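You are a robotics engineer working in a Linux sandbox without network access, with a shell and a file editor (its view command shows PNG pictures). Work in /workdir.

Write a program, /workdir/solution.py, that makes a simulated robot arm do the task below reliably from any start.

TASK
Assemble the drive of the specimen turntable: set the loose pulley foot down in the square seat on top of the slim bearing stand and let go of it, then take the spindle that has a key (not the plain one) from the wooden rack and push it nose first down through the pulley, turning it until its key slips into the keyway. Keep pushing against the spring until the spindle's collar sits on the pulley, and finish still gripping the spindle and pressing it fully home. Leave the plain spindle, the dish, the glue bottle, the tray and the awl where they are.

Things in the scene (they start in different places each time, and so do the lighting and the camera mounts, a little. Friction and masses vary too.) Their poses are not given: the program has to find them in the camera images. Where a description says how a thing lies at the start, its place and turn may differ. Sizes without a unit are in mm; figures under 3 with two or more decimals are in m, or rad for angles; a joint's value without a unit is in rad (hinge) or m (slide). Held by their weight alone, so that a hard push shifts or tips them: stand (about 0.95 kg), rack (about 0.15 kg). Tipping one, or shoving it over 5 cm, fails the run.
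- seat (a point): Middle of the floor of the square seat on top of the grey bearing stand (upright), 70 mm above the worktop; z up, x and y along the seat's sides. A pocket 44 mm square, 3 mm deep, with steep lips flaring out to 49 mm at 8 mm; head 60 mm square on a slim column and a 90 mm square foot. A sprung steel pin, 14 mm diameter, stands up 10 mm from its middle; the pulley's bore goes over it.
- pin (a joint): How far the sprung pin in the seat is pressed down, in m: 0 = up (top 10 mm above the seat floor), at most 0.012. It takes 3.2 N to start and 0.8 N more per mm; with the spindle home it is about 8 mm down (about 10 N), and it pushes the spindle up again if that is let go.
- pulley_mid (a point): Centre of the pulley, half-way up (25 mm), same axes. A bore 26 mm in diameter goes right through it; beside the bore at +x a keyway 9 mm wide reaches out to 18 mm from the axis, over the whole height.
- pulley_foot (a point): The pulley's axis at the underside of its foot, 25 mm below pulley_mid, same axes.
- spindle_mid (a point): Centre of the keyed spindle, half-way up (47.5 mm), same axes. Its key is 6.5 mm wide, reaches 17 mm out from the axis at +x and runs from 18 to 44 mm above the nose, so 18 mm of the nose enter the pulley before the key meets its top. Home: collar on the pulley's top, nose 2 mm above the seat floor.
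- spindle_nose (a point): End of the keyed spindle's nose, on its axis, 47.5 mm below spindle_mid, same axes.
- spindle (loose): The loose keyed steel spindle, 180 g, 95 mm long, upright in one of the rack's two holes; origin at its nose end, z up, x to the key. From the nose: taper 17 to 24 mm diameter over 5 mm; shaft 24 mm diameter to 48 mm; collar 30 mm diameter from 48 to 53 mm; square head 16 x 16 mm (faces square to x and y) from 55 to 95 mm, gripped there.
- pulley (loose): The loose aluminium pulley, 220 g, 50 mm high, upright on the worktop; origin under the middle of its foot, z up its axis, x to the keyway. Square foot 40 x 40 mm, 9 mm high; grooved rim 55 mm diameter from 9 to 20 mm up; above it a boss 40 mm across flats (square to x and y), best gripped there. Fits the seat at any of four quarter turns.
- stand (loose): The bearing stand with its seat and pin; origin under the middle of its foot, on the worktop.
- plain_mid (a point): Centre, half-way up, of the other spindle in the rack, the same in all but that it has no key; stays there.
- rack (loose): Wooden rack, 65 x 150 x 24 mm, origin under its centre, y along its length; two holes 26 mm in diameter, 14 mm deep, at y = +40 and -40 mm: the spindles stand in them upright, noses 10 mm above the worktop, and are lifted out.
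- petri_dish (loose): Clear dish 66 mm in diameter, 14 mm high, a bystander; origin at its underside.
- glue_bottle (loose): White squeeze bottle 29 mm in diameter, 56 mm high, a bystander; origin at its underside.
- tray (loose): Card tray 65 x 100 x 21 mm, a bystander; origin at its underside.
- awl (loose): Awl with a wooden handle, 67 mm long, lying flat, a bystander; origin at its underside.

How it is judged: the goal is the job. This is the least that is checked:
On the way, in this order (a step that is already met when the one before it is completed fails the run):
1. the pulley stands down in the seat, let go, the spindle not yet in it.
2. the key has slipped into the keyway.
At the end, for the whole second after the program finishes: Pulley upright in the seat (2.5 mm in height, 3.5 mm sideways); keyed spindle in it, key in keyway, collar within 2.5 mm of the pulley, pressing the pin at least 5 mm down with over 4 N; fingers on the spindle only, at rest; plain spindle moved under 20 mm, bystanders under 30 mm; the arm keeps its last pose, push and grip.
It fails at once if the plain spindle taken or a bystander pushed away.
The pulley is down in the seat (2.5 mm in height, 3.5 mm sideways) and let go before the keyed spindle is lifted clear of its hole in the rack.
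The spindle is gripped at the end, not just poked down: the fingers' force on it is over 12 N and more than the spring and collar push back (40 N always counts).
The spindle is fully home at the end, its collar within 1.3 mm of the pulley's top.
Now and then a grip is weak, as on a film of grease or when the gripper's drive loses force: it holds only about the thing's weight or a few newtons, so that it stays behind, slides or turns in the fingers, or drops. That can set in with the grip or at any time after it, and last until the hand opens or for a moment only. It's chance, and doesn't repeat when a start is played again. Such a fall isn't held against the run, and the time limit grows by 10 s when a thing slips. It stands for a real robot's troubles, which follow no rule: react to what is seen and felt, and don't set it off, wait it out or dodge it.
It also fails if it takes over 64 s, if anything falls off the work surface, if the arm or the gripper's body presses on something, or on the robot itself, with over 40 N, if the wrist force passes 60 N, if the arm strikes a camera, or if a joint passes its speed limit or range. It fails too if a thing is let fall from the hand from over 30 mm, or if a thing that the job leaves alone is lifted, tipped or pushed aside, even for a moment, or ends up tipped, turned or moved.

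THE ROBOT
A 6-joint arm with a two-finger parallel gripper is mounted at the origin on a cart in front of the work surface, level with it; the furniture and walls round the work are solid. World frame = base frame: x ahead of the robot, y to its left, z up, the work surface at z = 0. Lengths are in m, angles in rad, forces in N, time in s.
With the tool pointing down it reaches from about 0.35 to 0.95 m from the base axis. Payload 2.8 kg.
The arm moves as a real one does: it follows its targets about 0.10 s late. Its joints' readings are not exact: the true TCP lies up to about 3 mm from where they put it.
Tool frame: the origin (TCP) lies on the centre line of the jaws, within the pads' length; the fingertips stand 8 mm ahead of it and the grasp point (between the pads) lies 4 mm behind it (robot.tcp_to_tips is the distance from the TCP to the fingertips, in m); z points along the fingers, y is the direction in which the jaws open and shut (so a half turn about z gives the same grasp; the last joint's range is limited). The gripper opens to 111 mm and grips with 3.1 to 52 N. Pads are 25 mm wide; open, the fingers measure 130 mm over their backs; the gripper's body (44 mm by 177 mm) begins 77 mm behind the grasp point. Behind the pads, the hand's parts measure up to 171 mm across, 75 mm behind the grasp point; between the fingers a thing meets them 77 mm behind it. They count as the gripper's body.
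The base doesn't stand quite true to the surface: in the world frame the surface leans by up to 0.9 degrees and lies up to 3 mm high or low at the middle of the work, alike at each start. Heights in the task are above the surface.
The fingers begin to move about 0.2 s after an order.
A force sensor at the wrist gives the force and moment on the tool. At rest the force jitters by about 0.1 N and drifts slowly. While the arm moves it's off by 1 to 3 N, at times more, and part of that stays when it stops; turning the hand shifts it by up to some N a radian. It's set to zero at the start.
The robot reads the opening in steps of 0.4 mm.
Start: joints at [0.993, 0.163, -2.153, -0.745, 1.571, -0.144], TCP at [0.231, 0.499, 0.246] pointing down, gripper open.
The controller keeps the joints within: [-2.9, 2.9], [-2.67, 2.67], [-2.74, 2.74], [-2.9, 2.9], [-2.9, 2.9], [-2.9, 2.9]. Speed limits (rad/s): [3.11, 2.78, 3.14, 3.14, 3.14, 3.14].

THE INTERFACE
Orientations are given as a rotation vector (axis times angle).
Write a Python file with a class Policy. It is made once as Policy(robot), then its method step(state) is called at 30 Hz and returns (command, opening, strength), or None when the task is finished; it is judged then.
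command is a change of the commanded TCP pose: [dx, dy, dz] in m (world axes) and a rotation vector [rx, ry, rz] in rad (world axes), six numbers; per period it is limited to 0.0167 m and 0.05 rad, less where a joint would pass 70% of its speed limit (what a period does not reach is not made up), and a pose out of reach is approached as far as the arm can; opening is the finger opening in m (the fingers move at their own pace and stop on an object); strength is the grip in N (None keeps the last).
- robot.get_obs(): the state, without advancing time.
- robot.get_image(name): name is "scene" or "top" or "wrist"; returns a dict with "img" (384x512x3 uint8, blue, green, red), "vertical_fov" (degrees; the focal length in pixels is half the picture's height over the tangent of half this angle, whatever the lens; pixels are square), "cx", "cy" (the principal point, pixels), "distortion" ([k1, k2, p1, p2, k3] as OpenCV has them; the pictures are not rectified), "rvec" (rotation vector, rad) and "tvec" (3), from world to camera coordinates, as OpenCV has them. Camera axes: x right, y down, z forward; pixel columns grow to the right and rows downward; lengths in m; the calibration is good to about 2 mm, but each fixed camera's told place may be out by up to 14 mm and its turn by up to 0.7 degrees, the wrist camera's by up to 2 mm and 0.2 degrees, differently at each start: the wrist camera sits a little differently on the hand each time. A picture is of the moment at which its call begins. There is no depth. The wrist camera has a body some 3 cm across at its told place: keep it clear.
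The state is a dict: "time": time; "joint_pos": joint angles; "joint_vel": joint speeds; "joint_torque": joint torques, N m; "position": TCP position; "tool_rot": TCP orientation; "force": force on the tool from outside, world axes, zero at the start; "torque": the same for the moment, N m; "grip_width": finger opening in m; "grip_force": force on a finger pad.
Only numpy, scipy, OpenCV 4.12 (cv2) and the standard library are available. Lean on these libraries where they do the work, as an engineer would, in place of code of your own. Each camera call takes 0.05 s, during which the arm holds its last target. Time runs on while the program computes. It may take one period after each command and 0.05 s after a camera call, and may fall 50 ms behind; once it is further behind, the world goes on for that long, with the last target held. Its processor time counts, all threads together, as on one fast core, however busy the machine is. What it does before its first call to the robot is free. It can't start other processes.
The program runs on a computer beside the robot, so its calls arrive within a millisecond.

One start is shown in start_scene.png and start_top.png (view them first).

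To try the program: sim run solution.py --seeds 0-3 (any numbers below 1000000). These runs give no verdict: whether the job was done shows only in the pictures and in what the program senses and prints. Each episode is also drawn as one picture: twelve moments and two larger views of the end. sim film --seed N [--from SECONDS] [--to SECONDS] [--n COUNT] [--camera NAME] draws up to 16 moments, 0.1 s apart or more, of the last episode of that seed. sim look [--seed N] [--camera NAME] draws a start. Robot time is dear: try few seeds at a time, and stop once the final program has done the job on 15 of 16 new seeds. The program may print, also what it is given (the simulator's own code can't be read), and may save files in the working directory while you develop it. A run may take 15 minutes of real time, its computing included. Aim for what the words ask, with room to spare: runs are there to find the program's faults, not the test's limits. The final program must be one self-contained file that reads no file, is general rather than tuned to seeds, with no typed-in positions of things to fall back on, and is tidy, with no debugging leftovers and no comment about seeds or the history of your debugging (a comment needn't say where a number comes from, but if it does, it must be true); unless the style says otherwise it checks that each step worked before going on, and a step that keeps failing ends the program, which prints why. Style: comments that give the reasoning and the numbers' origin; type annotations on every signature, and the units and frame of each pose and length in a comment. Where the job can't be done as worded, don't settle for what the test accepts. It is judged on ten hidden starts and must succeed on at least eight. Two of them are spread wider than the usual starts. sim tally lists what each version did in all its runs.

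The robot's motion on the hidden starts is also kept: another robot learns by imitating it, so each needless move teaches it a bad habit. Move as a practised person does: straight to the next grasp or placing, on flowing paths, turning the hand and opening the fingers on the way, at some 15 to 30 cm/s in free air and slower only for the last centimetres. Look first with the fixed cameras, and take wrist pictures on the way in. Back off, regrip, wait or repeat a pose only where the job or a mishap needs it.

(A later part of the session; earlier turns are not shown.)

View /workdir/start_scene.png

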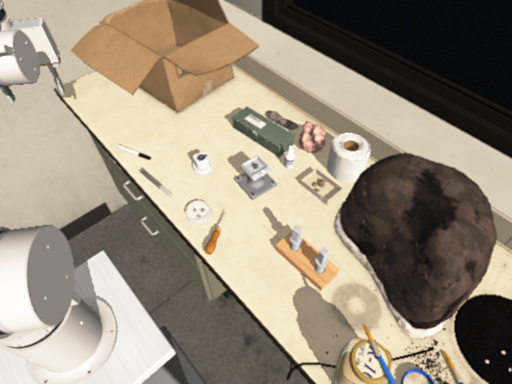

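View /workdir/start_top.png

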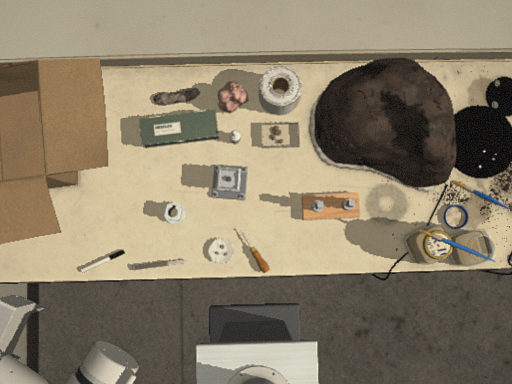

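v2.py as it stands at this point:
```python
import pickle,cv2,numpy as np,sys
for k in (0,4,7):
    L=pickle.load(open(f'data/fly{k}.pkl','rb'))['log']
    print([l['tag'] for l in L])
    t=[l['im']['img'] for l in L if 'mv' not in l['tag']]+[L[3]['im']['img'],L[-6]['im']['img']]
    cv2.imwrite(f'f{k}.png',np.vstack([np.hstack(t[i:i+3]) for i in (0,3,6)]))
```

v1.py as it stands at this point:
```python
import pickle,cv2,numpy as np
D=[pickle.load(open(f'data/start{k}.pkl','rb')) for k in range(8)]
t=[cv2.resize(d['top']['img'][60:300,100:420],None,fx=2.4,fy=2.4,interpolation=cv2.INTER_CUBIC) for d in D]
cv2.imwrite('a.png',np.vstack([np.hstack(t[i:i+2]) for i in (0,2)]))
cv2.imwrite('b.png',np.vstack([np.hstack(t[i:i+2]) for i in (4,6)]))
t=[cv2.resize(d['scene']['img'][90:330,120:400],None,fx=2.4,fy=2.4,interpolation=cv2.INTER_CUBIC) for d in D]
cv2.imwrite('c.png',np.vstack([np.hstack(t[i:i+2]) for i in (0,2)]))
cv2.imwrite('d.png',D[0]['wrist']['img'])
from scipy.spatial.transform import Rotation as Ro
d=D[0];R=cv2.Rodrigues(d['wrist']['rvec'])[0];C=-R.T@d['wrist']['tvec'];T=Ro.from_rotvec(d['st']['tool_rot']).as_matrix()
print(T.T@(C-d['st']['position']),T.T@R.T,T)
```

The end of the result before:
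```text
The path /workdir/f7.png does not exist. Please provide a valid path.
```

```bash
cd /workdir; ls data; cat > v2.py <<'E'
import pickle,cv2,numpy as np,sys
for k in (0,7):
    F=pickle.load(open(f'data/fly{k}.pkl','rb'));L=F['log']
    print(F['top']['tvec'],F['top']['rvec'])
    t=[l['im']['img'] for l in L if 'mv' not in l['tag']]+[L[3]['im']['img'],L[-6]['im']['img']]
    cv2.imwrite(f'f{k}.png',np.vstack([np.hstack(t[i:i+3]) for i in (0,3,6)]))
    for l in L: print(l['tag'],round(l['st']['time'],2),l['st']['position'].round(4),l['st']['force'].round(2))
E
python3 v2.py
```

View /workdir/f7.png

View /workdir/pics/film_11_7.png

```text
fly0.pkl
fly7.pkl
start0.pkl
start1.pkl
start2.pkl
start3.pkl
start4.pkl
start5.pkl
start6.pkl
start7.pkl
[0.01999079 0.55786963 1.32136169] [ 2.13690646 -2.21975098  0.09743695]
p_mv 0.47 [0.2435 0.4872 0.2406] [-0.24  1.16  0.05]
p_mv 0.92 [0.3001 0.4351 0.222 ] [ 0.43  0.85 -0.32]
p_mv 1.37 [0.3742 0.3651 0.1895] [ 0.84  0.33 -0.82]
p_mv 1.82 [0.4378 0.2981 0.1559] [ 0.31  0.46 -0.46]
p 2.53 [0.4804 0.263  0.1399] [0.01 0.31 0.15]
p_mv 2.95 [0.4873 0.2656 0.1104] [0.02 1.3  0.29]
p 3.4 [0.4818 0.2635 0.0754] [0.41 0.32 0.07]
s_mv 3.82 [0.4948 0.2345 0.0915] [-0.17  0.82  0.2 ]
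s_mv 4.27 [0.536  0.1531 0.1386] [ 0.14 -0.07 -0.84]
s 4.72 [0.5482 0.1331 0.1499] [-0.13  0.41 -0.08]
s_mv 5.13 [0.552  0.0989 0.1385] [0.25 0.92 0.01]
s 5.58 [0.5493 0.0726 0.1209] [0.29 0.68 0.36]
k_mv 6.0 [0.5197 0.0449 0.1274] [ 0.32  0.08 -0.24]
k 6.72 [ 0.4595 -0.0263  0.1623] [ 0.08  0.24 -0.23]
k_mv 7.13 [ 0.4562 -0.0698  0.1477] [ 0.55 -0.08 -0.26]
k 7.58 [ 0.4572 -0.1053  0.1394] [-0.16  0.45 -0.22]
k_mv 8.0 [ 0.4589 -0.109   0.1409] [-0.15  1.23 -0.04]
k_mv 8.45 [ 0.4605 -0.1256  0.1435] [-0.51  0.65  0.16]
k_mv 8.9 [ 0.4612 -0.1416  0.1441] [ 0.58  1.04 -0.  ]
k 9.38 [ 0.4595 -0.1453  0.1417] [0.26 0.53 0.15]
[-0.01344915  0.53782322  1.33420545] [ 2.18251949 -2.20719883  0.10682601]
p_mv 0.47 [0.2459 0.4878 0.2422] [-0.77  0.26  0.02]
p_mv 0.92 [0.3092 0.4375 0.2143] [-0.16 -0.35 -0.26]
p_mv 1.37 [0.3892 0.3738 0.1793] [-0.23 -0.67 -0.35]
p_mv 1.82 [0.4513 0.3194 0.147 ] [ 0.1  -0.96  0.49]
p 2.37 [0.4756 0.3045 0.1403] [-0.14 -0.23 -0.03]
p_mv 2.78 [0.4819 0.3073 0.1097] [0.25 0.06 0.21]
p 3.23 [0.4767 0.305  0.0752] [ 0.08 -0.21 -0.1 ]
s_mv 3.65 [0.473  0.2838 0.0795] [ 0.08  0.5  -0.39]
s_mv 4.1 [0.4662 0.2018 0.1008] [-0.35 -0.35 -0.31]
s_mv 4.55 [0.4594 0.0993 0.129 ] [ 0.2  -0.06  0.  ]
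s_mv 5.0 [0.4521 0.0193 0.149 ] [ 0.04 -0.33  0.72]
s 5.48 [0.4483 0.0018 0.1506] [-0.05 -0.14 -0.12]
s_mv 5.9 [ 0.4484 -0.0323  0.1361] [-0.34 -0.25  0.14]
s 6.35 [ 0.4477 -0.0584  0.1205] [ 0.06 -0.21  0.1 ]
k_mv 6.77 [ 0.4335 -0.0894  0.1279] [ 0.28 -0.15 -0.02]
k_mv 7.22 [ 0.3889 -0.1802  0.1532] [ 0.03 -0.66  0.3 ]
k 7.7 [ 0.3741 -0.2078  0.1598] [-0.02 -0.02  0.09]
k_mv 8.12 [ 0.3751 -0.2536  0.1516] [-0.18  0.01 -0.14]
k 8.57 [ 0.3745 -0.2883  0.1407] [-0.13 -0.13  0.22]
k_mv 8.98 [ 0.376  -0.2927  0.1428] [0.32 0.41 0.01]
k_mv 9.43 [ 0.377  -0.3097  0.1441] [-0.74 -0.17 -0.42]
k_mv 9.88 [ 0.3771 -0.3253  0.1441] [ 0.26 -0.35 -0.09]
k 10.37 [ 0.3757 -0.3283  0.1417] [-0.33 -0.31  0.02]
```

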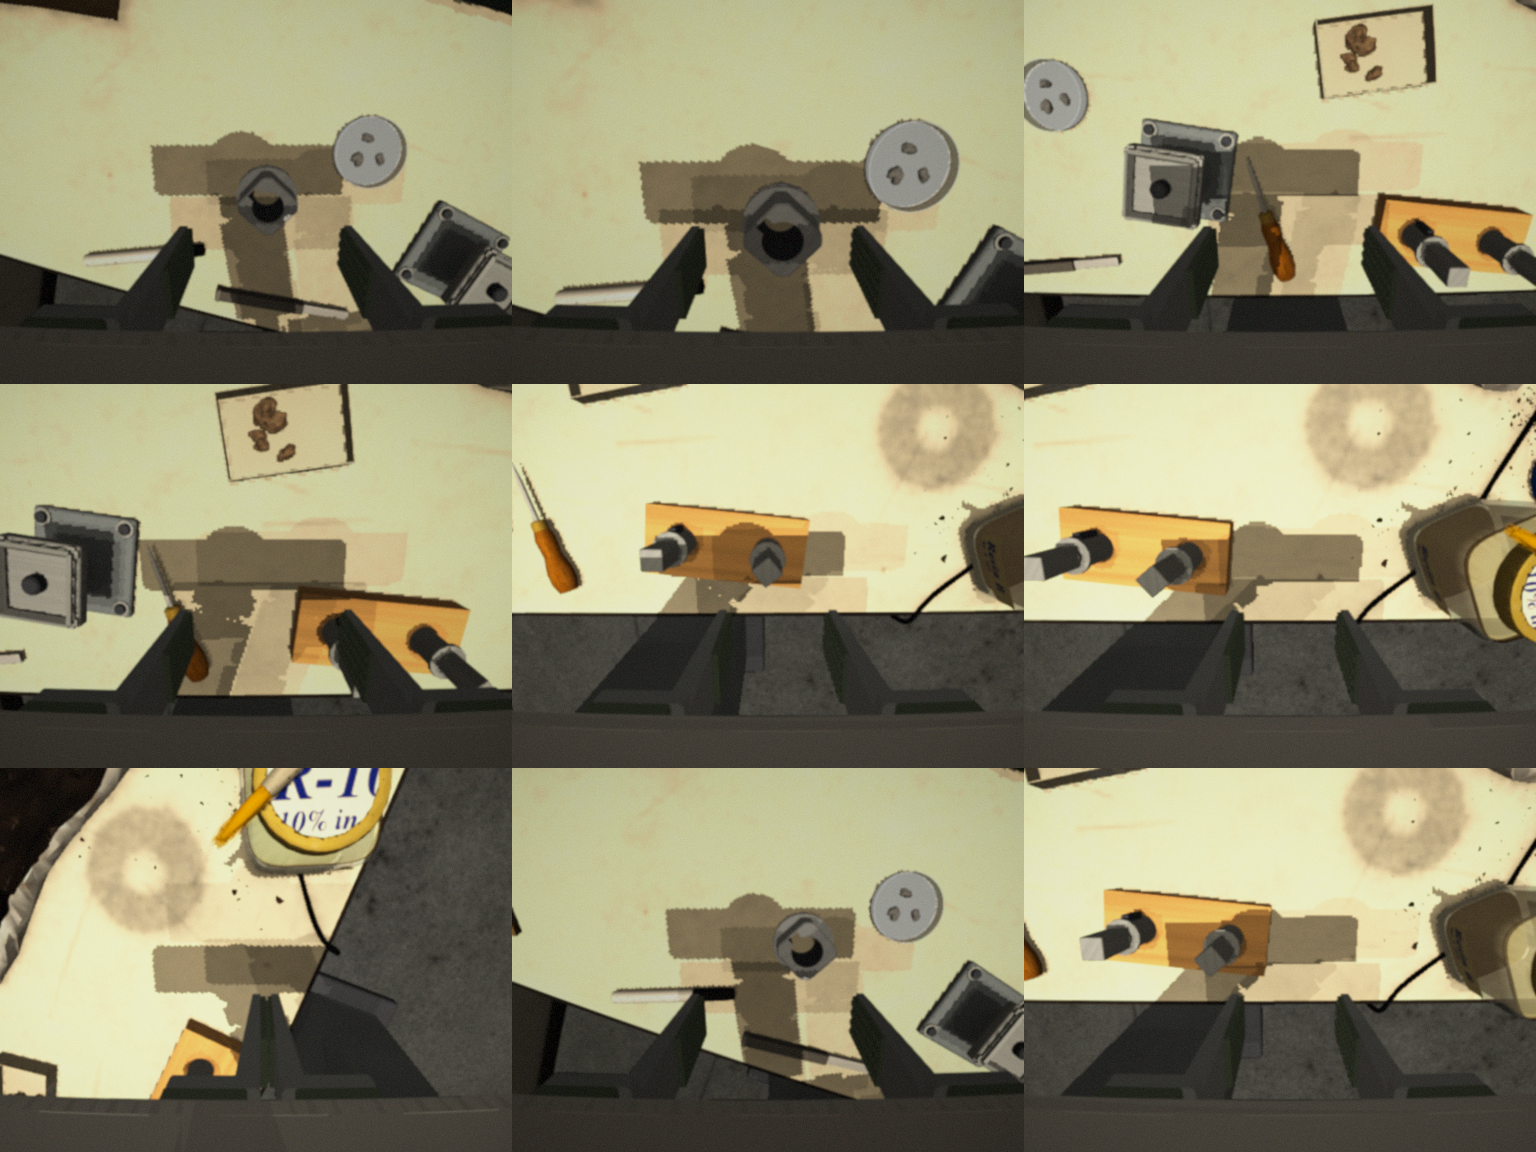

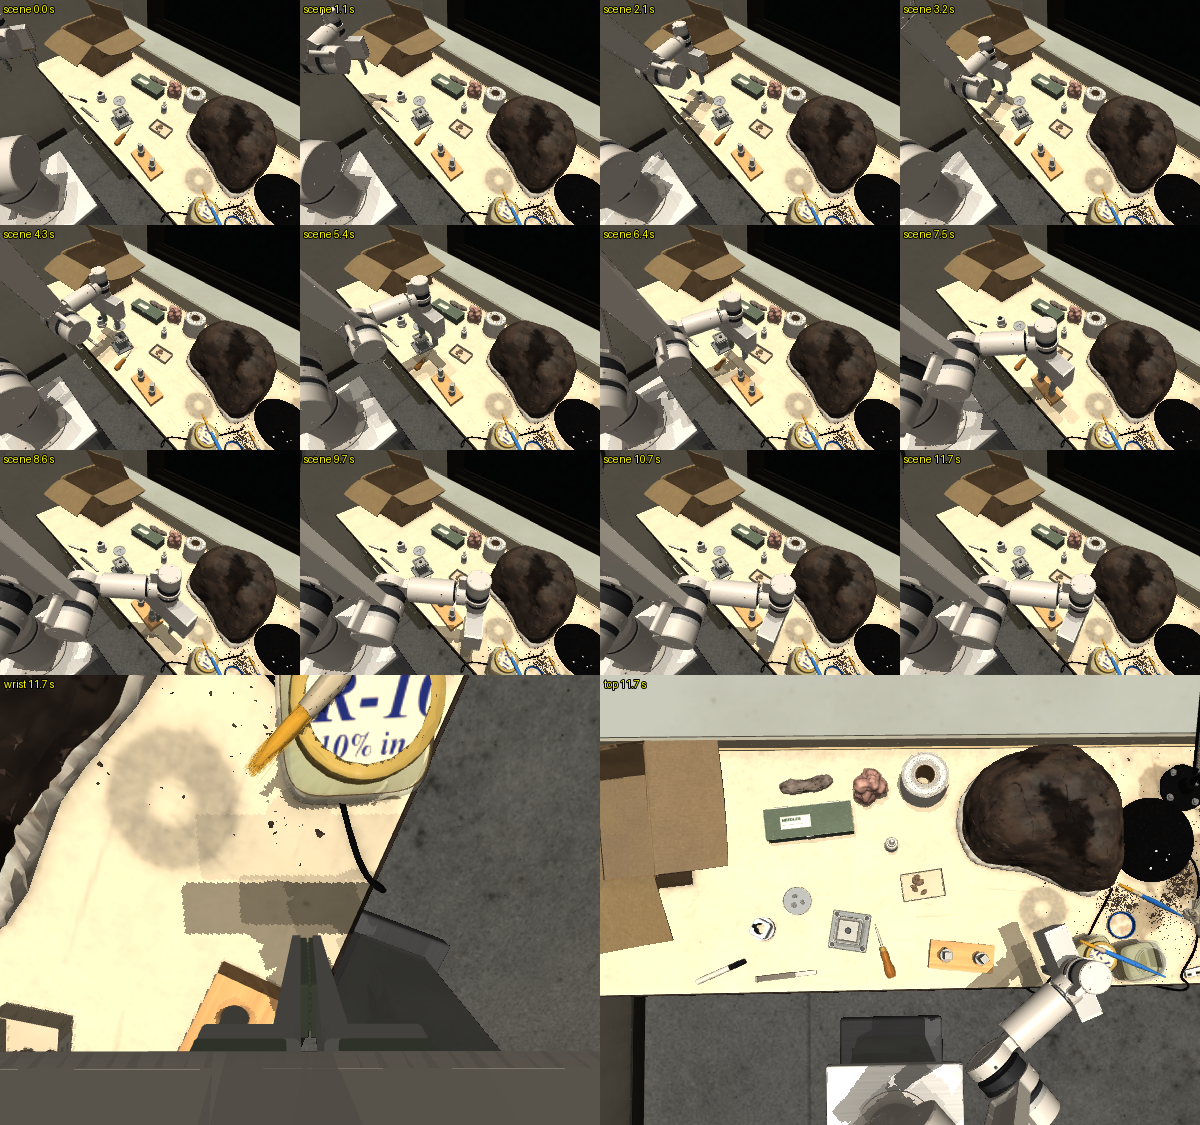

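```bash
cd /workdir; cat > v3.py <<'E'
import pickle,cv2,numpy as np,sys
def get(k):
    L=pickle.load(open(f'data/fly{k}.pkl','rb'))['log']
    return [l['im']['img'] for l in L if 'mv' not in l['tag']]+[L[3]['im']['img'],L[-6]['im']['img']]
A,B=get(0),get(7)
def c(im,u,v,r=64):
    im=cv2.copyMakeBorder(im,80,80,80,80,0)
    x=im[v+80-r:v+80+r,u+80-r:u+80+r]
    x=(255*(x/255)**0.65).astype(np.uint8)
    return cv2.resize(x,(512,512),interpolation=cv2.INTER_CUBIC)
t=[c(A[1],410,122),c(B[1],270,228),c(A[3],115,175),c(A[3],380,185,76),c(A[4],252,76),c(B[3],70,185,76),c(A[5],410,175,48),c(B[4],160,162,40),c(B[5],140,178,48)]
cv2.imwrite('a.png',np.vstack([np.hstack(t[i:i+3]) for i in (0,3,6)]))
E
python3 v3.py
```

View /workdir/a.png

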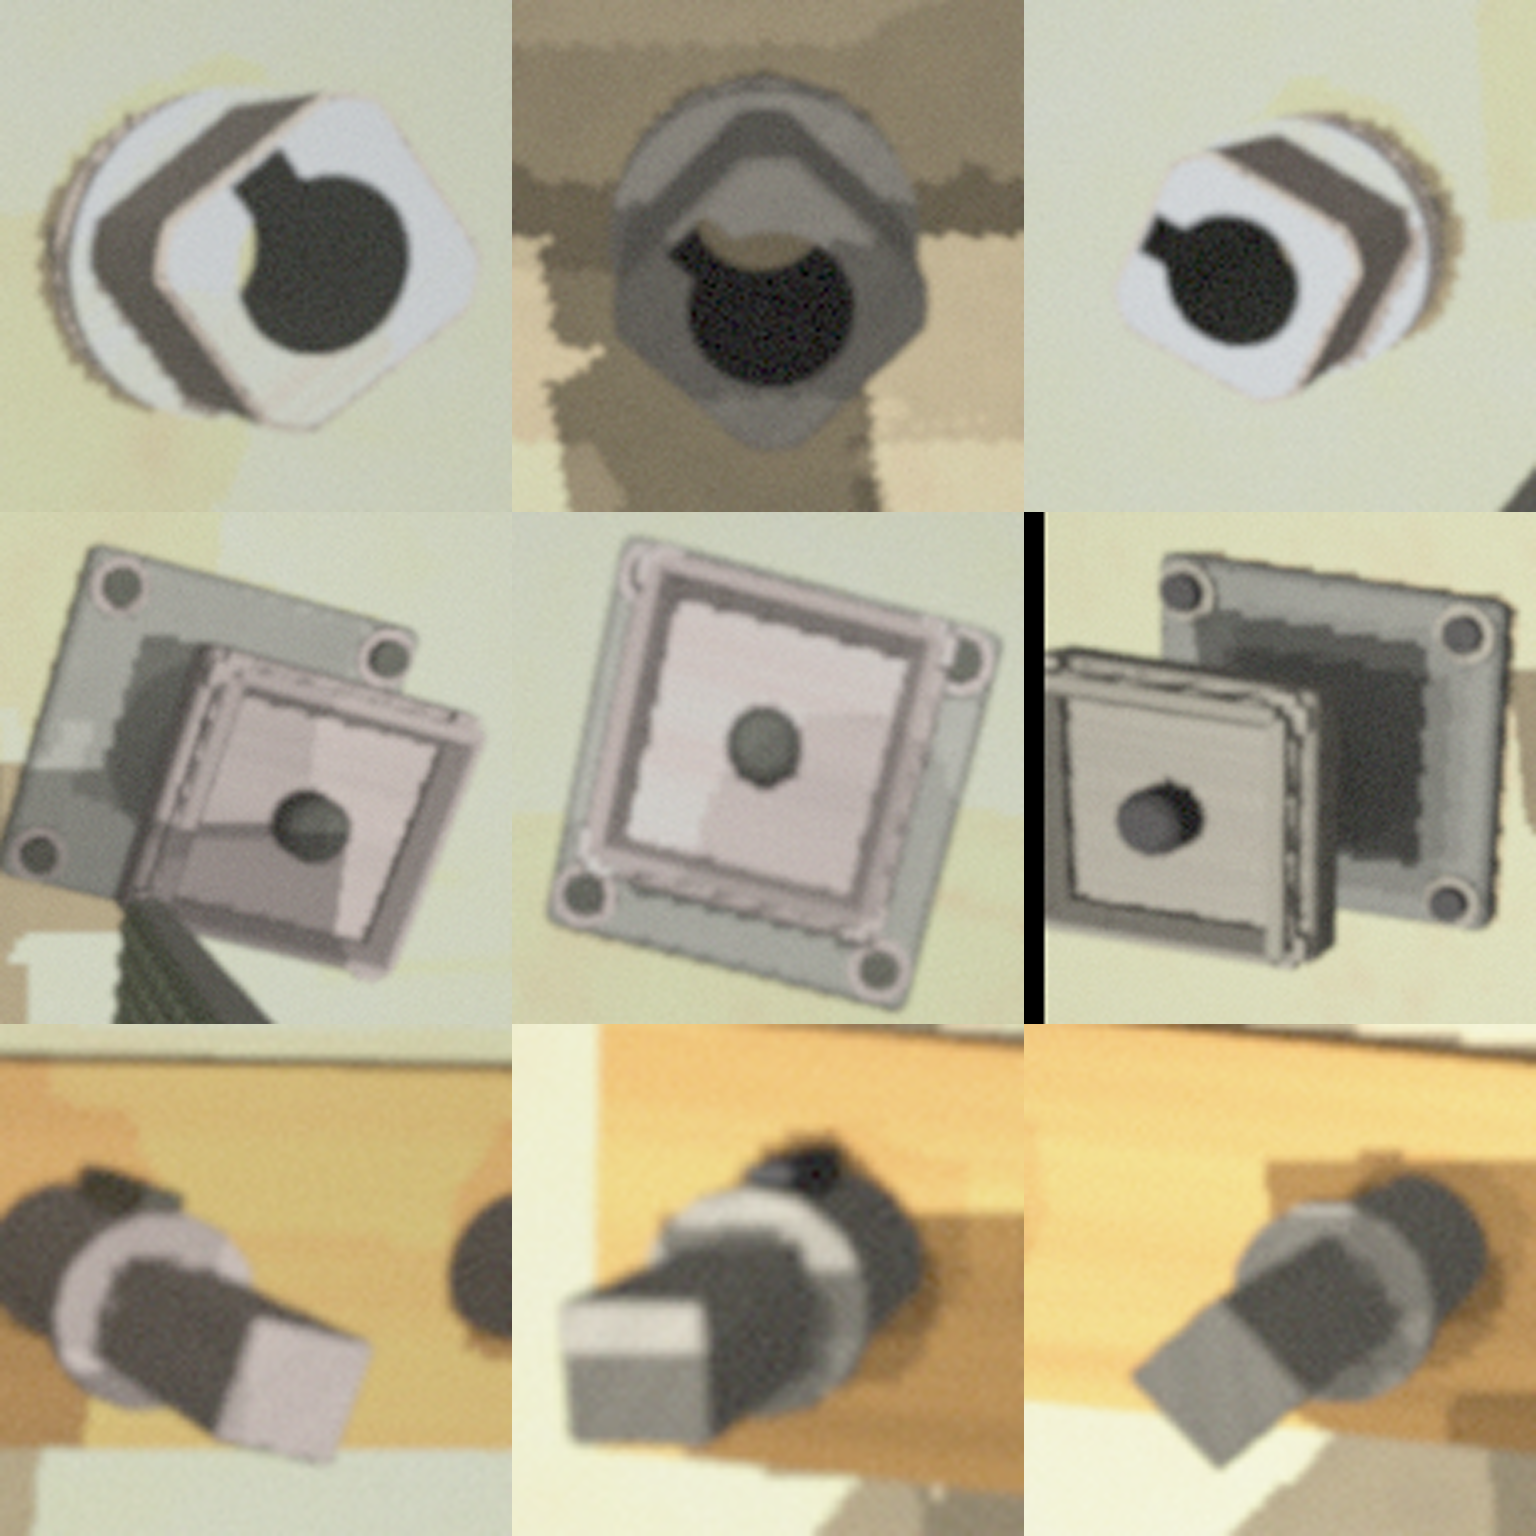

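```bash
cd /workdir; cat > vis.py <<'E'
from __future__ import annotations

from dataclasses import dataclass, field
from typing import Any, Generator, Iterable, Optional, Sequence

import cv2
import numpy as np
from scipy.spatial import ConvexHull
from scipy.spatial.transform import Rotation

cv2.setNumThreads(1)

Array = np.ndarray
MM = 1e-3
UP = np.array([0.0, 0.0, 1.0])
QUARTER = np.pi / 2


# ------------------------------------------------------------------ geometry

def turn(rotvec: Sequence[float]) -> Array:
    """Rotation matrix of a rotation vector (rad)."""
    return cv2.Rodrigues(np.asarray(rotvec, float))[0]


def rotvec_of(rot: Array) -> Array:
    """Rotation vector (rad) of a rotation matrix."""
    return Rotation.from_matrix(rot).as_rotvec()


def wrap(angle: float, period: float = 2 * np.pi) -> float:
    """The angle (rad) brought within half a period of zero."""
    return (angle + period / 2) % period - period / 2


@dataclass(frozen=True)
class Pose:
    """A frame: its axes (columns of rot) and origin (pos, m) in a parent frame."""
    rot: Array
    pos: Array

    def __matmul__(self, other: Pose) -> Pose:
        return Pose(self.rot @ other.rot, self.rot @ other.pos + self.pos)

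    def inv(self) -> Pose:
        return Pose(self.rot.T, -self.rot.T @ self.pos)

    def apply(self, points: Array) -> Array:
        """Points (m) from this frame into the parent frame."""
        return points @ self.rot.T + self.pos

    def shifted(self, offset: Array) -> Pose:
        """Moved by offset (m, parent axes)."""
        return Pose(self.rot, self.pos + offset)

    def spun(self, angle: float) -> Pose:
        """Turned by angle (rad) about its own z axis."""
        return Pose(self.rot @ turn(UP * angle), self.pos)

    @property
    def yaw(self) -> float:
        """Heading of the x axis (rad) about the parent's z axis."""
        return float(np.arctan2(self.rot[1, 0], self.rot[0, 0]))


def upright(pos: Sequence[float], yaw: float = 0.0) -> Pose:
    """An upright thing at pos (m, world) with its x axis at yaw (rad)."""
    return Pose(turn(UP * yaw), np.asarray(pos, float))


# ------------------------------------------------------------ models of parts
# All sizes in this section are in mm in the part's own frame; Model stores m.

def line(a: Sequence[float], b: Sequence[float]) -> Array:
    """Samples of a straight edge, about 2.5 mm apart: rows of point and tangent."""
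    start, span = np.asarray(a, float), np.subtract(b, a, dtype=float)
    length = np.linalg.norm(span)
    count = max(2, round(length / 2.5))
    points = start + np.outer((np.arange(count) + 0.5) / count, span)
    return np.hstack([points, np.tile(span / length, (count, 1))])


def circle(radius: float, z: float, x: float = 0.0, y: float = 0.0, gap: float = 0.0) -> Array:
    """Samples of a level circle, leaving out gap (rad) on either side of +x."""
    count = max(12, round(radius * 2.5))
    a = gap + (np.arange(count) + 0.5) / count * 2 * (np.pi - gap)
    c, s, zero = np.cos(a), np.sin(a), np.zeros(count)
    return np.column_stack([x + radius * c, y + radius * s, z + zero, -s, c, zero])


def rectangle(hx: float, hy: float, z: float, trim: float = 1.0) -> Array:
    """Samples of a level rectangle of half sizes hx, hy, less trim at each corner."""
    return np.vstack([line((s * hx, trim - hy, z), (s * hx, hy - trim, z)) for s in (-1, 1)]
                     + [line((trim - hx, s * hy, z), (hx - trim, s * hy, z)) for s in (-1, 1)])


def convex(vertices: Iterable[Sequence[float]]) -> Array:
    """Face planes (n, d) of a convex solid: n.p + d < 0 inside, p in m."""
    return np.unique(ConvexHull(np.array(list(vertices)) * MM).equations.round(7), axis=0)


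def box(hx: float, hy: float, z0: float, z1: float) -> Array:
    """Solid block of half sizes hx, hy from height z0 to z1."""
    return convex((x, y, z) for x in (-hx, hx) for y in (-hy, hy) for z in (z0, z1))


def drum(radius: float, z0: float, z1: float) -> Array:
    """Solid cylinder from height z0 to z1, as a 16-sided prism."""
    return convex((radius * np.cos(a), radius * np.sin(a), z)
                  for a in np.arange(16) * np.pi / 8 for z in (z0, z1))


class Model:
    """A part's sharp edges, its round sides (radius, z0, z1) and the solids that hide them."""

    def __init__(self, edges: list[Array], solids: list[Array],
                 rounds: Sequence[tuple[float, float, float]] = ()) -> None:
        samples = np.vstack(edges)
        self.points = samples[:, :3] * MM
        self.tangents = samples[:, 3:]
        self.solids = solids
        self.rounds = rounds

    def outline(self, eye: Array) -> tuple[Array, Array]:
        """Edge points (m) and tangents, with the round sides' contours as seen from eye (m)."""
        points, tangents = [self.points], [self.tangents]
        reach, bearing = np.hypot(eye[0], eye[1]) / MM, np.arctan2(eye[1], eye[0])
        for radius, z0, z1 in self.rounds:
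            if reach > 2 * radius:
                for a in bearing + np.array([-1, 1]) * np.arccos(radius / reach):
                    x, y = radius * np.cos(a), radius * np.sin(a)
                    contour = line((x, y, z0), (x, y, z1))
                    points.append(contour[:, :3] * MM)
                    tangents.append(contour[:, 3:])
        return np.vstack(points), np.vstack(tangents)


def hidden(points: Array, eye: Array, solids: Sequence[Array]) -> Array:
    """Which points (m) a solid hides from eye (m); all in the solids' frame."""
    blocked = np.zeros(len(points), bool)
    for planes in solids:
        # Shrunk by 0.3 mm, so that a solid does not hide its own near edges.
        height = planes[:, :3] @ points.T + planes[:, 3:] + 0.3 * MM
        slope = planes[:, :3] @ (eye - points).T + 1e-12
        cross = -height / slope
        enter = np.where(slope < 0, cross, 0.0).max(axis=0)
        leave = np.where(slope > 0, cross, 1.0).min(axis=0)
        blocked |= np.maximum(enter, 0.0) < np.minimum(leave, 1.0)
    return blocked


BOSS = convex((sx * a, sy * b, z) for sx in (-1, 1) for sy in (-1, 1)
              for a, b in ((20, 15), (15, 20)) for z in (20, 50))
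PULLEY = Model(
    [circle(13, 50, gap=0.4), rectangle(20, 20, 50, 6), rectangle(20, 20, 20, 6), circle(27.5, 20)],
    [BOSS, drum(27.5, 9, 20), box(20, 20, 0, 9)])
KEYWAY = Model(
    [line((12.5, s * 4.5, 50), (18, s * 4.5, 50)) for s in (-1, 1)] + [line((18, -4, 50), (18, 4, 50))],
    [])
FT=8;BX=36;BR=4.5;BZ=12;PZ=77
STAND_BASE = [rectangle(45, 45, FT, 4)] + [circle(BR, BZ, x, y) for x in (-BX, BX) for y in (-BX, BX)]
STAND = Model(
    STAND_BASE + [rectangle(30, 30, 78, 3), rectangle(24.5, 24.5, 78), rectangle(22, 22, 70), circle(7, PZ)],
    [box(45, 45, 0, FT), box(30, 30, 60, 70), drum(14, 8, 60)]
    + [convex((x * c - y * s, x * s + y * c, z) for y in (-30, 30)
              for x, z in ((22, 70), (22, 73), (24.5, 78), (30, 78), (30, 70)))
       for c, s in ((1, 0), (0, 1), (-1, 0), (0, -1))])
SPINDLE = Model(
    [rectangle(8, 8, 95, 0.5), rectangle(8, 8, 95, 1.5), circle(15, 53), circle(15, 48)]
    + [line((x, y, 58), (x, y, 94)) for x in (-8, 8) for y in (-8, 8)],
    [drum(12, 0, 48), drum(15, 48, 53), box(8, 8, 53, 95)],
    [(12, 15, 47)])
RACK = Model(
    [rectangle(32.5, 75, 24)] + [circle(15, 63, 0, y) for y in (-40, 40)],
    [box(32.5, 75, 0, 24)])


def hand_solids(opening: float) -> list[Array]:
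    """Fingers and palm in the tool frame, a little oversize, at an opening (m)."""
    inner = opening / MM / 2
    palm = np.array([[1, 0, 0, -0.027], [-1, 0, 0, -0.027], [0, 0, 1, 0.062]], float)
    return [palm] + [FINGERS[s] - np.outer(FINGERS[s][:, 1], [0, 0, 0, s * inner * MM]) for s in (-1, 1)]


FINGERS = {s: convex((x, s * y, z) for x in (-14.5, 14.5)
                     for y, z in ((-1, 10), (10, 10), (-1, -65), (32, -65))) for s in (-1, 1)}


# -------------------------------------------------------------------- vision

Obstacle = tuple[Pose, Sequence[Array]]  # a world pose and the solids in its frame


class View:
    """One picture with its calibration and what is known to stand in its way."""

    def __init__(self, shot: dict[str, Any], obstacles: Sequence[Obstacle] = ()) -> None:
        self.image = cv2.GaussianBlur(shot["img"].astype(np.float32), (0, 0), 0.7)
        focal = self.image.shape[0] / 2 / np.tan(np.radians(shot["vertical_fov"]) / 2)
        self.focal = focal
        self.matrix = np.array([[focal, 0, shot["cx"]], [0, focal, shot["cy"]], [0, 0, 1]])
        self.distortion = np.asarray(shot["distortion"], float)
        self.from_world = Pose(turn(shot["rvec"]), np.asarray(shot["tvec"], float))
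        self.eye = self.from_world.inv().pos  # m, world
        self.obstacles = list(obstacles)
        self._field: Optional[Array] = None

    def project(self, points: Array) -> Array:
        """Pixels of world points (m); the lenses have radial distortion only."""
        local = self.from_world.apply(points)
        xy = local[:, :2] / np.maximum(local[:, 2:], 0.02)
        r2 = np.minimum((xy ** 2).sum(axis=1, keepdims=True), 2.0)
        k1, k2, _, _, k3 = self.distortion
        return xy * (1 + r2 * (k1 + r2 * (k2 + r2 * k3))) * self.focal + self.matrix[:2, 2]

    def on_level(self, pixel: Array, z: float) -> Array:
        """The world point (m) at height z (m) seen at a pixel."""
        xy = cv2.undistortPoints(np.asarray(pixel, float).reshape(1, 1, 2), self.matrix, self.distortion)
        ray = self.from_world.rot.T @ np.append(xy.ravel(), 1.0)
        return self.eye + ray * (z - self.eye[2]) / ray[2]

    def sees(self, points: Array) -> Array:
        """Which world points (m) are in the picture and behind no obstacle."""
        pixels = self.project(points)
        seen = ((pixels > 4) & (pixels < np.array(self.image.shape[1::-1]) - 5)).all(axis=1)
        for pose, solids in self.obstacles:
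            local = pose.inv()
            seen &= ~hidden(local.apply(points), local.apply(self.eye), solids)
        return seen

    def sample(self, pixels: Array, image: Optional[Array] = None) -> Array:
        """Interpolated colours at an (n, m, 2) array of pixels."""
        return cv2.remap(self.image if image is None else image, pixels.astype(np.float32), None,
                         cv2.INTER_LINEAR, borderMode=cv2.BORDER_REPLICATE)

    def edges(self, model: Model, pose: Pose, masked: bool = True) -> tuple[Array, Array]:
        """Visible edge points (m) and tangents of a model, in its own frame."""
        eye = pose.inv().apply(self.eye)
        points, tangents = model.outline(eye)
        seen = ~hidden(points, eye, model.solids)
        if masked:
            seen &= self.sees(pose.apply(points))
        return points[seen], tangents[seen]

    def normals(self, pose: Pose, points: Array, tangents: Array) -> tuple[Array, Array, Array]:
        """Pixels, unit picture normals and weights of edge samples; one seen end-on counts little."""
        pixels = self.project(pose.apply(points))
        along = self.project(pose.apply(points + tangents * MM)) - pixels
        length = np.linalg.norm(along, axis=1) + 1e-9
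        return pixels, along[:, ::-1] * [-1, 1] / length[:, None], length / length.max()

    @property
    def field(self) -> Array:
        """Edge direction as (cos, sin) of the doubled angle, saturating with relative contrast.

        Relative contrast is the same in light and in shadow; doubling the angle ignores which
        side is darker and lets clutter average to zero.
        """
        if self._field is None:
            log = cv2.log(self.image + 25.0)
            gx, gy = (cv2.Sobel(log, cv2.CV_32F, dx, 1 - dx, scale=1 / 8) for dx in (1, 0))
            mean = np.full((1, 3), 1 / 3, np.float32)
            xx, yy, xy = (cv2.transform(product, mean) for product in (gx * gx, gy * gy, gx * gy))
            energy = xx + yy + 0.03 ** 2
            self._field = cv2.merge([(xx - yy) / energy, 2 * xy / energy])
        return self._field


def search(view: View, model: Model, guesses: Iterable[Pose], radius: float) -> tuple[float, Pose]:
    """Best (score, world pose) from sliding each guess up to about radius (m) at its height."""
    best: tuple[float, Any, Any, Any] = (-1.0, None, None, None)
    for guess in guesses:
        points, tangents = view.edges(model, guess, masked=False)
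        pixels, normals, weights = view.normals(guess, points, tangents)
        centre = guess.apply(points.mean(axis=0))
        reach = int(radius * view.focal / np.linalg.norm(centre - view.eye)) + 1
        cells = pixels.round().astype(int)
        corner = cells.min(axis=0)
        width, height = cells.max(axis=0) - corner + 1
        if max(width, height) > 400:
            best = max(best, (0.0, guess, centre, np.zeros(2)), key=lambda b: b[0])
            continue
        template = np.zeros((height, width, 2), np.float32)
        nx, ny = normals.T
        np.add.at(template, tuple((cells - corner).T[::-1]),
                  np.column_stack([nx * nx - ny * ny, 2 * nx * ny]) * (weights / weights.sum())[:, None])
        window = cv2.warpAffine(view.field, np.column_stack([np.eye(2), reach - corner]),
                                (width + 2 * reach, height + 2 * reach), flags=cv2.INTER_NEAREST)
        _, score, _, peak = cv2.minMaxLoc(cv2.matchTemplate(window, template, cv2.TM_CCORR))
        if score > best[0]:
            best = (score, guess, centre, np.array(peak) - reach)
    score, guess, centre, shift = best
    found = view.on_level(view.project(centre[None])[0] + shift, centre[2])
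    return score, guess.shifted(found - centre)


def agreement(view: View, model: Model, pose: Pose) -> tuple[float, int]:
    """How well the visible edges match the picture (0 chance, 1 perfect), and how many there are."""
    points, tangents = view.edges(model, pose)
    if len(points) < 3:
        return 0.0, 0
    pixels, normals, weights = view.normals(pose, points, tangents)
    cos2, sin2 = view.sample(pixels[None], view.field)[0].T
    nx, ny = normals.T
    return float(np.average(cos2 * (nx * nx - ny * ny) + sin2 * 2 * nx * ny, weights=weights)), len(points)


def refine(views: Sequence[View], model: Model, start: Pose, spread: Sequence[float],
           prior: Optional[Pose] = None) -> Pose:
    """World pose that lays the model's edges on those of all views, by robust Gauss-Newton.

    spread: how far the pose may lie from prior, along (m) and about (rad) the part's own axes.
    """
    prior = prior or start
    stiffness = 1 / np.asarray(spread) ** 2
    samples = [(view, *view.edges(model, start)) for view in views]
    offsets = np.arange(-5, 5.1, 0.5)  # pixels along the normal
    pose = start
    for gate in (2.5, 1.8, 1.3, 1.0, 0.8):  # pixels; edges further off than this fade out
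        back = np.concatenate([pose.rot.T @ (prior.pos - pose.pos), rotvec_of(pose.rot.T @ prior.rot)])
        matrix, vector = np.diag(stiffness), stiffness * back
        for view, points, tangents in samples:
            if len(points) < 10:
                continue
            pixels, normals, weights = view.normals(pose, points, tangents)
            profile = view.sample(pixels[:, None] + normals[:, None] * offsets[:, None])
            step = np.linalg.norm(profile[:, 2:] - profile[:, :-2], axis=2)
            contrast = step / (profile.mean(axis=(1, 2))[:, None] + 25.0)
            inner = contrast[:, 1:-1]
            merit = ((inner >= contrast[:, :-2]) & (inner > contrast[:, 2:])) * inner / (inner + 0.08)
            merit *= np.exp(-0.5 * (offsets[2:-2] / (1.5 * gate)) ** 2)
            rows, k = np.arange(len(points)), merit.argmax(axis=1)
            left, top, right = (contrast[rows, k + i] for i in range(3))
            miss = offsets[k + 2] + 0.25 * np.clip((right - left) / (2 * top - left - right + 1e-9), -1, 1)
            weights = weights * merit[rows, k] / (1 + (miss / gate) ** 2)
            to_camera = view.from_world @ pose
            local = to_camera.apply(points)
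            pull = np.column_stack([normals, -(normals * local[:, :2]).sum(axis=1) / local[:, 2]])
            pull = (pull * view.focal / local[:, 2:]) @ to_camera.rot
            jacobian = np.hstack([pull, np.cross(points, pull)])
            matrix += jacobian.T @ (jacobian * weights[:, None])
            vector += jacobian.T @ (weights * miss)
        change = np.linalg.solve(matrix, vector)
        pose = pose @ Pose(turn(change[3:]), change[:3])
    return pose
E
cat > dbg.py <<'E'
import cv2,numpy as np
def draw(view,items,S=4,size=400):
    allp=[view.project(p.apply(view.edges(m,p,False)[0])) for m,p in items]
    P=np.vstack(allp);c=(P.min(0)+P.max(0))/2;r=(P.max(0)-P.min(0)).max()/2*1.25+3;s=size/2/r
    M=np.array([[s,0,size/2-s*c[0]],[0,s,size/2-s*c[1]]])
    im=cv2.warpAffine((255*(view.image/255)**.7).astype(np.uint8),M,(size,size),flags=cv2.INTER_CUBIC)
    for m,p in items:
        e=view.edges(m,p)[0]
        if len(e):
            for q in view.project(p.apply(e))*s+M[:,2]: cv2.circle(im,tuple((q*8).astype(int)),9,(0,0,255),-1,cv2.LINE_AA,3)
    return im
def txt(im,t): cv2.putText(im,t,(3,14),0,.45,(255,0,0),1);return im
def grid(t,n,f):
    t=list(t)
    while len(t)%n:t.append(t[0]*0)
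    cv2.imwrite(f,np.vstack([np.hstack(t[i:i+n]) for i in range(0,len(t),n)]))
E
cat > t1.py <<'E'
from vis import *;from dbg import *;import pickle,time
out=[]
for k in range(8):
    d=pickle.load(open(f'data/start{k}.pkl','rb'));top=View(d['top']);sc=View(d['scene'])
    for name,m,yaws in(('P',PULLEY,np.arange(6)*np.pi/12),('S',STAND,np.arange(9)*np.pi/18),('R',RACK,np.arange(24)*np.pi/24)):
        t=time.process_time()
        c=[search(top,m,[upright((x,y,0),a) for a in yaws],.1) for x in (.4,.6) for y in (-.4,-.2,0,.2,.4)]
        c.sort(key=lambda a:-a[0]);t=time.process_time()-t
        r=[]
        for s,p in c[:5]:
            q=refine([top],m,p,[.01,.01,1e-4,1e-4,1e-4,.2])
            s2,p2=search(sc,m,[q],.04);p2=refine([sc],m,p2,[.01,.01,1e-4,1e-4,1e-4,.2])
            r.append(f'{s:.2f}/{agreement(top,m,q)[0]:.2f}/{agreement(sc,m,p2)[0]:.2f}@{q.pos[:2].round(2)}')
            if len(r)==1: out+=[txt(draw(top,[(m,q)],size=250),f'{k}'),draw(sc,[(m,p2)],size=250)];dd=(p2.pos-q.pos)[:2]*1e3
        print(k,name,f'{t:.2f}',dd.round(),*r)
grid(out[:36],6,'a.png')
E
python3 t1.py
```

View /workdir/a.png

```text
0 P 0.19 [ 1. 22.] 0.56/0.56/0.35@[0.55 0.09] 0.50/0.56/0.33@[0.55 0.1 ] 0.44/0.42/0.48@[0.48 0.29] 0.44/0.39/0.45@[ 0.39 -0.47] 0.40/0.31/0.30@[0.6  0.48]
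0 S 0.35 [-9.  1.] 0.55/0.61/0.66@[0.55 0.09] 0.40/0.60/0.66@[0.55 0.1 ] 0.32/0.28/0.30@[ 0.39 -0.46] 0.24/0.20/0.20@[ 0.45 -0.13] 0.24/0.21/0.18@[0.55 0.49]
0 R 1.03 [-8. -1.] 0.78/0.79/0.54@[ 0.47 -0.09] 0.44/0.44/0.42@[ 0.7  -0.08] 0.41/0.69/0.54@[ 0.47 -0.09] 0.38/0.39/0.17@[0.3  0.12] 0.30/0.30/0.16@[0.3 0.5]
1 P 0.26 [-11.  24.] 0.64/0.63/0.34@[0.57 0.1 ] 0.50/0.48/0.50@[0.58 0.25] 0.47/0.36/0.30@[0.6  0.49] 0.44/0.40/0.36@[ 0.39 -0.48] 0.38/0.38/0.36@[ 0.5  -0.16]
1 S 0.34 [-20.   5.] 0.52/0.59/0.66@[0.57 0.09] 0.48/0.59/0.66@[0.57 0.1 ] 0.32/0.27/0.23@[ 0.4  -0.48] 0.30/0.25/0.26@[ 0.7 -0.1] 0.26/0.23/0.17@[0.55 0.49]
1 R 0.89 [-18.   5.] 0.62/0.74/0.50@[ 0.5  -0.11] 0.61/0.74/0.50@[ 0.5  -0.11] 0.38/0.74/0.50@[ 0.5  -0.11] 0.37/0.36/0.18@[0.3  0.12] 0.33/0.74/0.50@[ 0.5  -0.11]
2 P 0.16 [21.  5.] 0.61/0.60/0.34@[0.54 0.08] 0.53/0.55/0.60@[0.45 0.24] 0.46/0.47/0.33@[ 0.38 -0.45] 0.43/0.44/0.39@[ 0.46 -0.15] 0.34/0.28/0.35@[0.7  0.13]
2 S 0.34 [ 12. -22.] 0.55/0.69/0.72@[0.54 0.08] 0.41/0.39/0.32@[ 0.45 -0.5 ] 0.30/0.26/0.16@[ 0.48 -0.24] 0.30/0.29/0.71@[0.54 0.1 ] 0.24/0.22/0.15@[0.53 0.5 ]
2 R 0.84 [ 14. -22.] 0.67/0.70/0.69@[ 0.47 -0.2 ] 0.38/0.36/0.37@[ 0.68 -0.04] 0.35/0.33/0.38@[0.69 0.24] 0.33/0.31/0.29@[ 0.56 -0.42] 0.32/0.30/0.22@[ 0.42 -0.48]
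3 P 0.17 [ 5. 27.] 0.57/0.55/0.39@[0.58 0.09] 0.49/0.51/0.60@[0.48 0.29] 0.45/0.44/0.05@[ 0.39 -0.49] 0.41/0.37/0.45@[ 0.56 -0.19] 0.38/0.28/0.30@[0.58 0.47]
3 S 0.32 [-7.  7.] 0.55/0.59/0.71@[0.58 0.09] 0.33/0.28/0.19@[ 0.55 -0.18] 0.31/0.31/0.71@[0.58 0.1 ] 0.30/0.26/0.26@[ 0.39 -0.48] 0.26/0.22/0.18@[0.54 0.48]
3 R 0.78 [-2. 11.] 0.77/0.80/0.60@[ 0.55 -0.14] 0.37/0.37/0.38@[ 0.67 -0.1 ] 0.32/0.31/0.26@[0.65 0.14] 0.31/0.28/0.26@[ 0.58 -0.46] 0.29/0.28/0.36@[ 0.36 -0.49]
4 P 0.21 [11. 10.] 0.56/0.58/0.51@[0.51 0.01] 0.46/0.45/0.50@[0.48 0.21] 0.45/0.45/0.25@[ 0.38 -0.47] 0.41/0.34/0.30@[0.59 0.48] 0.40/0.34/0.33@[ 0.38 -0.17]
4 S 0.33 [-1. -5.] 0.56/0.64/0.73@[0.51 0.01] 0.37/0.58/0.72@[0.51 0.01] 0.31/0.29/0.26@[ 0.38 -0.47] 0.31/0.32/0.30@[ 0.36 -0.24] 0.27/0.23/0.35@[ 0.69 -0.1 ]
4 R 0.83 [ 4. -5.] 0.72/0.74/0.70@[ 0.38 -0.21] 0.43/0.36/0.35@[ 0.69 -0.1 ] 0.38/0.38/0.33@[ 0.7  -0.06] 0.35/0.34/0.24@[ 0.42 -0.5 ] 0.31/0.31/0.24@[ 0.61 -0.36]
5 P 0.21 [12. 16.] 0.56/0.56/0.43@[ 0.55 -0.01] 0.46/0.43/0.42@[ 0.37 -0.46] 0.41/0.39/0.43@[0.56 0.2 ] 0.40/0.34/0.33@[ 0.47 -0.28] 0.31/0.30/0.43@[ 0.66 -0.1 ]
5 S 0.35 [ 0. -4.] 0.43/0.53/0.69@[ 0.55 -0.01] 0.34/0.34/0.27@[ 0.38 -0.45] 0.24/0.21/0.18@[0.53 0.49] 0.23/0.19/0.18@[ 0.47 -0.2 ] 0.23/0.26/0.20@[0.71 0.25]
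5 R 0.93 [ 5. -7.] 0.70/0.74/0.68@[ 0.46 -0.23] 0.43/0.42/0.37@[ 0.66 -0.1 ] 0.33/0.33/0.19@[ 0.41 -0.5 ] 0.33/0.31/0.39@[0.7  0.22] 0.30/0.30/0.23@[ 0.6  -0.36]
6 P 0.17 [-17. -21.] 0.55/0.53/0.47@[0.47 0.3 ] 0.51/0.47/0.40@[0.47 0.1 ] 0.48/0.48/0.41@[ 0.39 -0.48] 0.46/0.48/0.37@[0.47 0.1 ] 0.41/0.35/0.43@[ 0.41 -0.21]
6 S 0.36 [-12.   1.] 0.52/0.57/0.71@[0.47 0.1 ] 0.51/0.57/0.71@[0.47 0.1 ] 0.30/0.26/0.32@[ 0.4  -0.47] 0.27/0.21/0.35@[ 0.57 -0.07] 0.27/0.25/0.18@[ 0.41 -0.2 ]
6 R 0.85 [-14.   2.] 0.76/0.77/0.72@[ 0.4  -0.16] 0.41/0.41/0.19@[ 0.3  -0.04] 0.38/0.37/0.35@[ 0.58 -0.1 ] 0.34/0.35/0.20@[0.3  0.11] 0.32/0.30/0.29@[ 0.37 -0.47]
7 P 0.19 [15. 36.] 0.54/0.52/0.46@[ 0.45 -0.05] 0.48/0.45/0.19@[ 0.39 -0.48] 0.47/0.51/0.56@[0.46 0.33] 0.36/0.30/0.30@[0.58 0.47] 0.35/0.28/0.33@[ 0.36 -0.24]
7 S 0.41 [ 5. 12.] 0.48/0.56/0.67@[ 0.45 -0.05] 0.32/0.31/0.28@[ 0.4  -0.47] 0.30/0.29/0.31@[ 0.67 -0.08] 0.27/0.24/0.25@[ 0.37 -0.26] 0.26/0.22/0.09@[0.53 0.48]
7 R 0.82 [ 6. 13.] 0.61/0.72/0.67@[ 0.38 -0.29] 0.35/0.36/0.67@[ 0.39 -0.33] 0.33/0.37/0.40@[ 0.67 -0.08] 0.30/0.27/0.19@[0.36 0.39] 0.29/0.31/0.26@[0.69 0.42]
```

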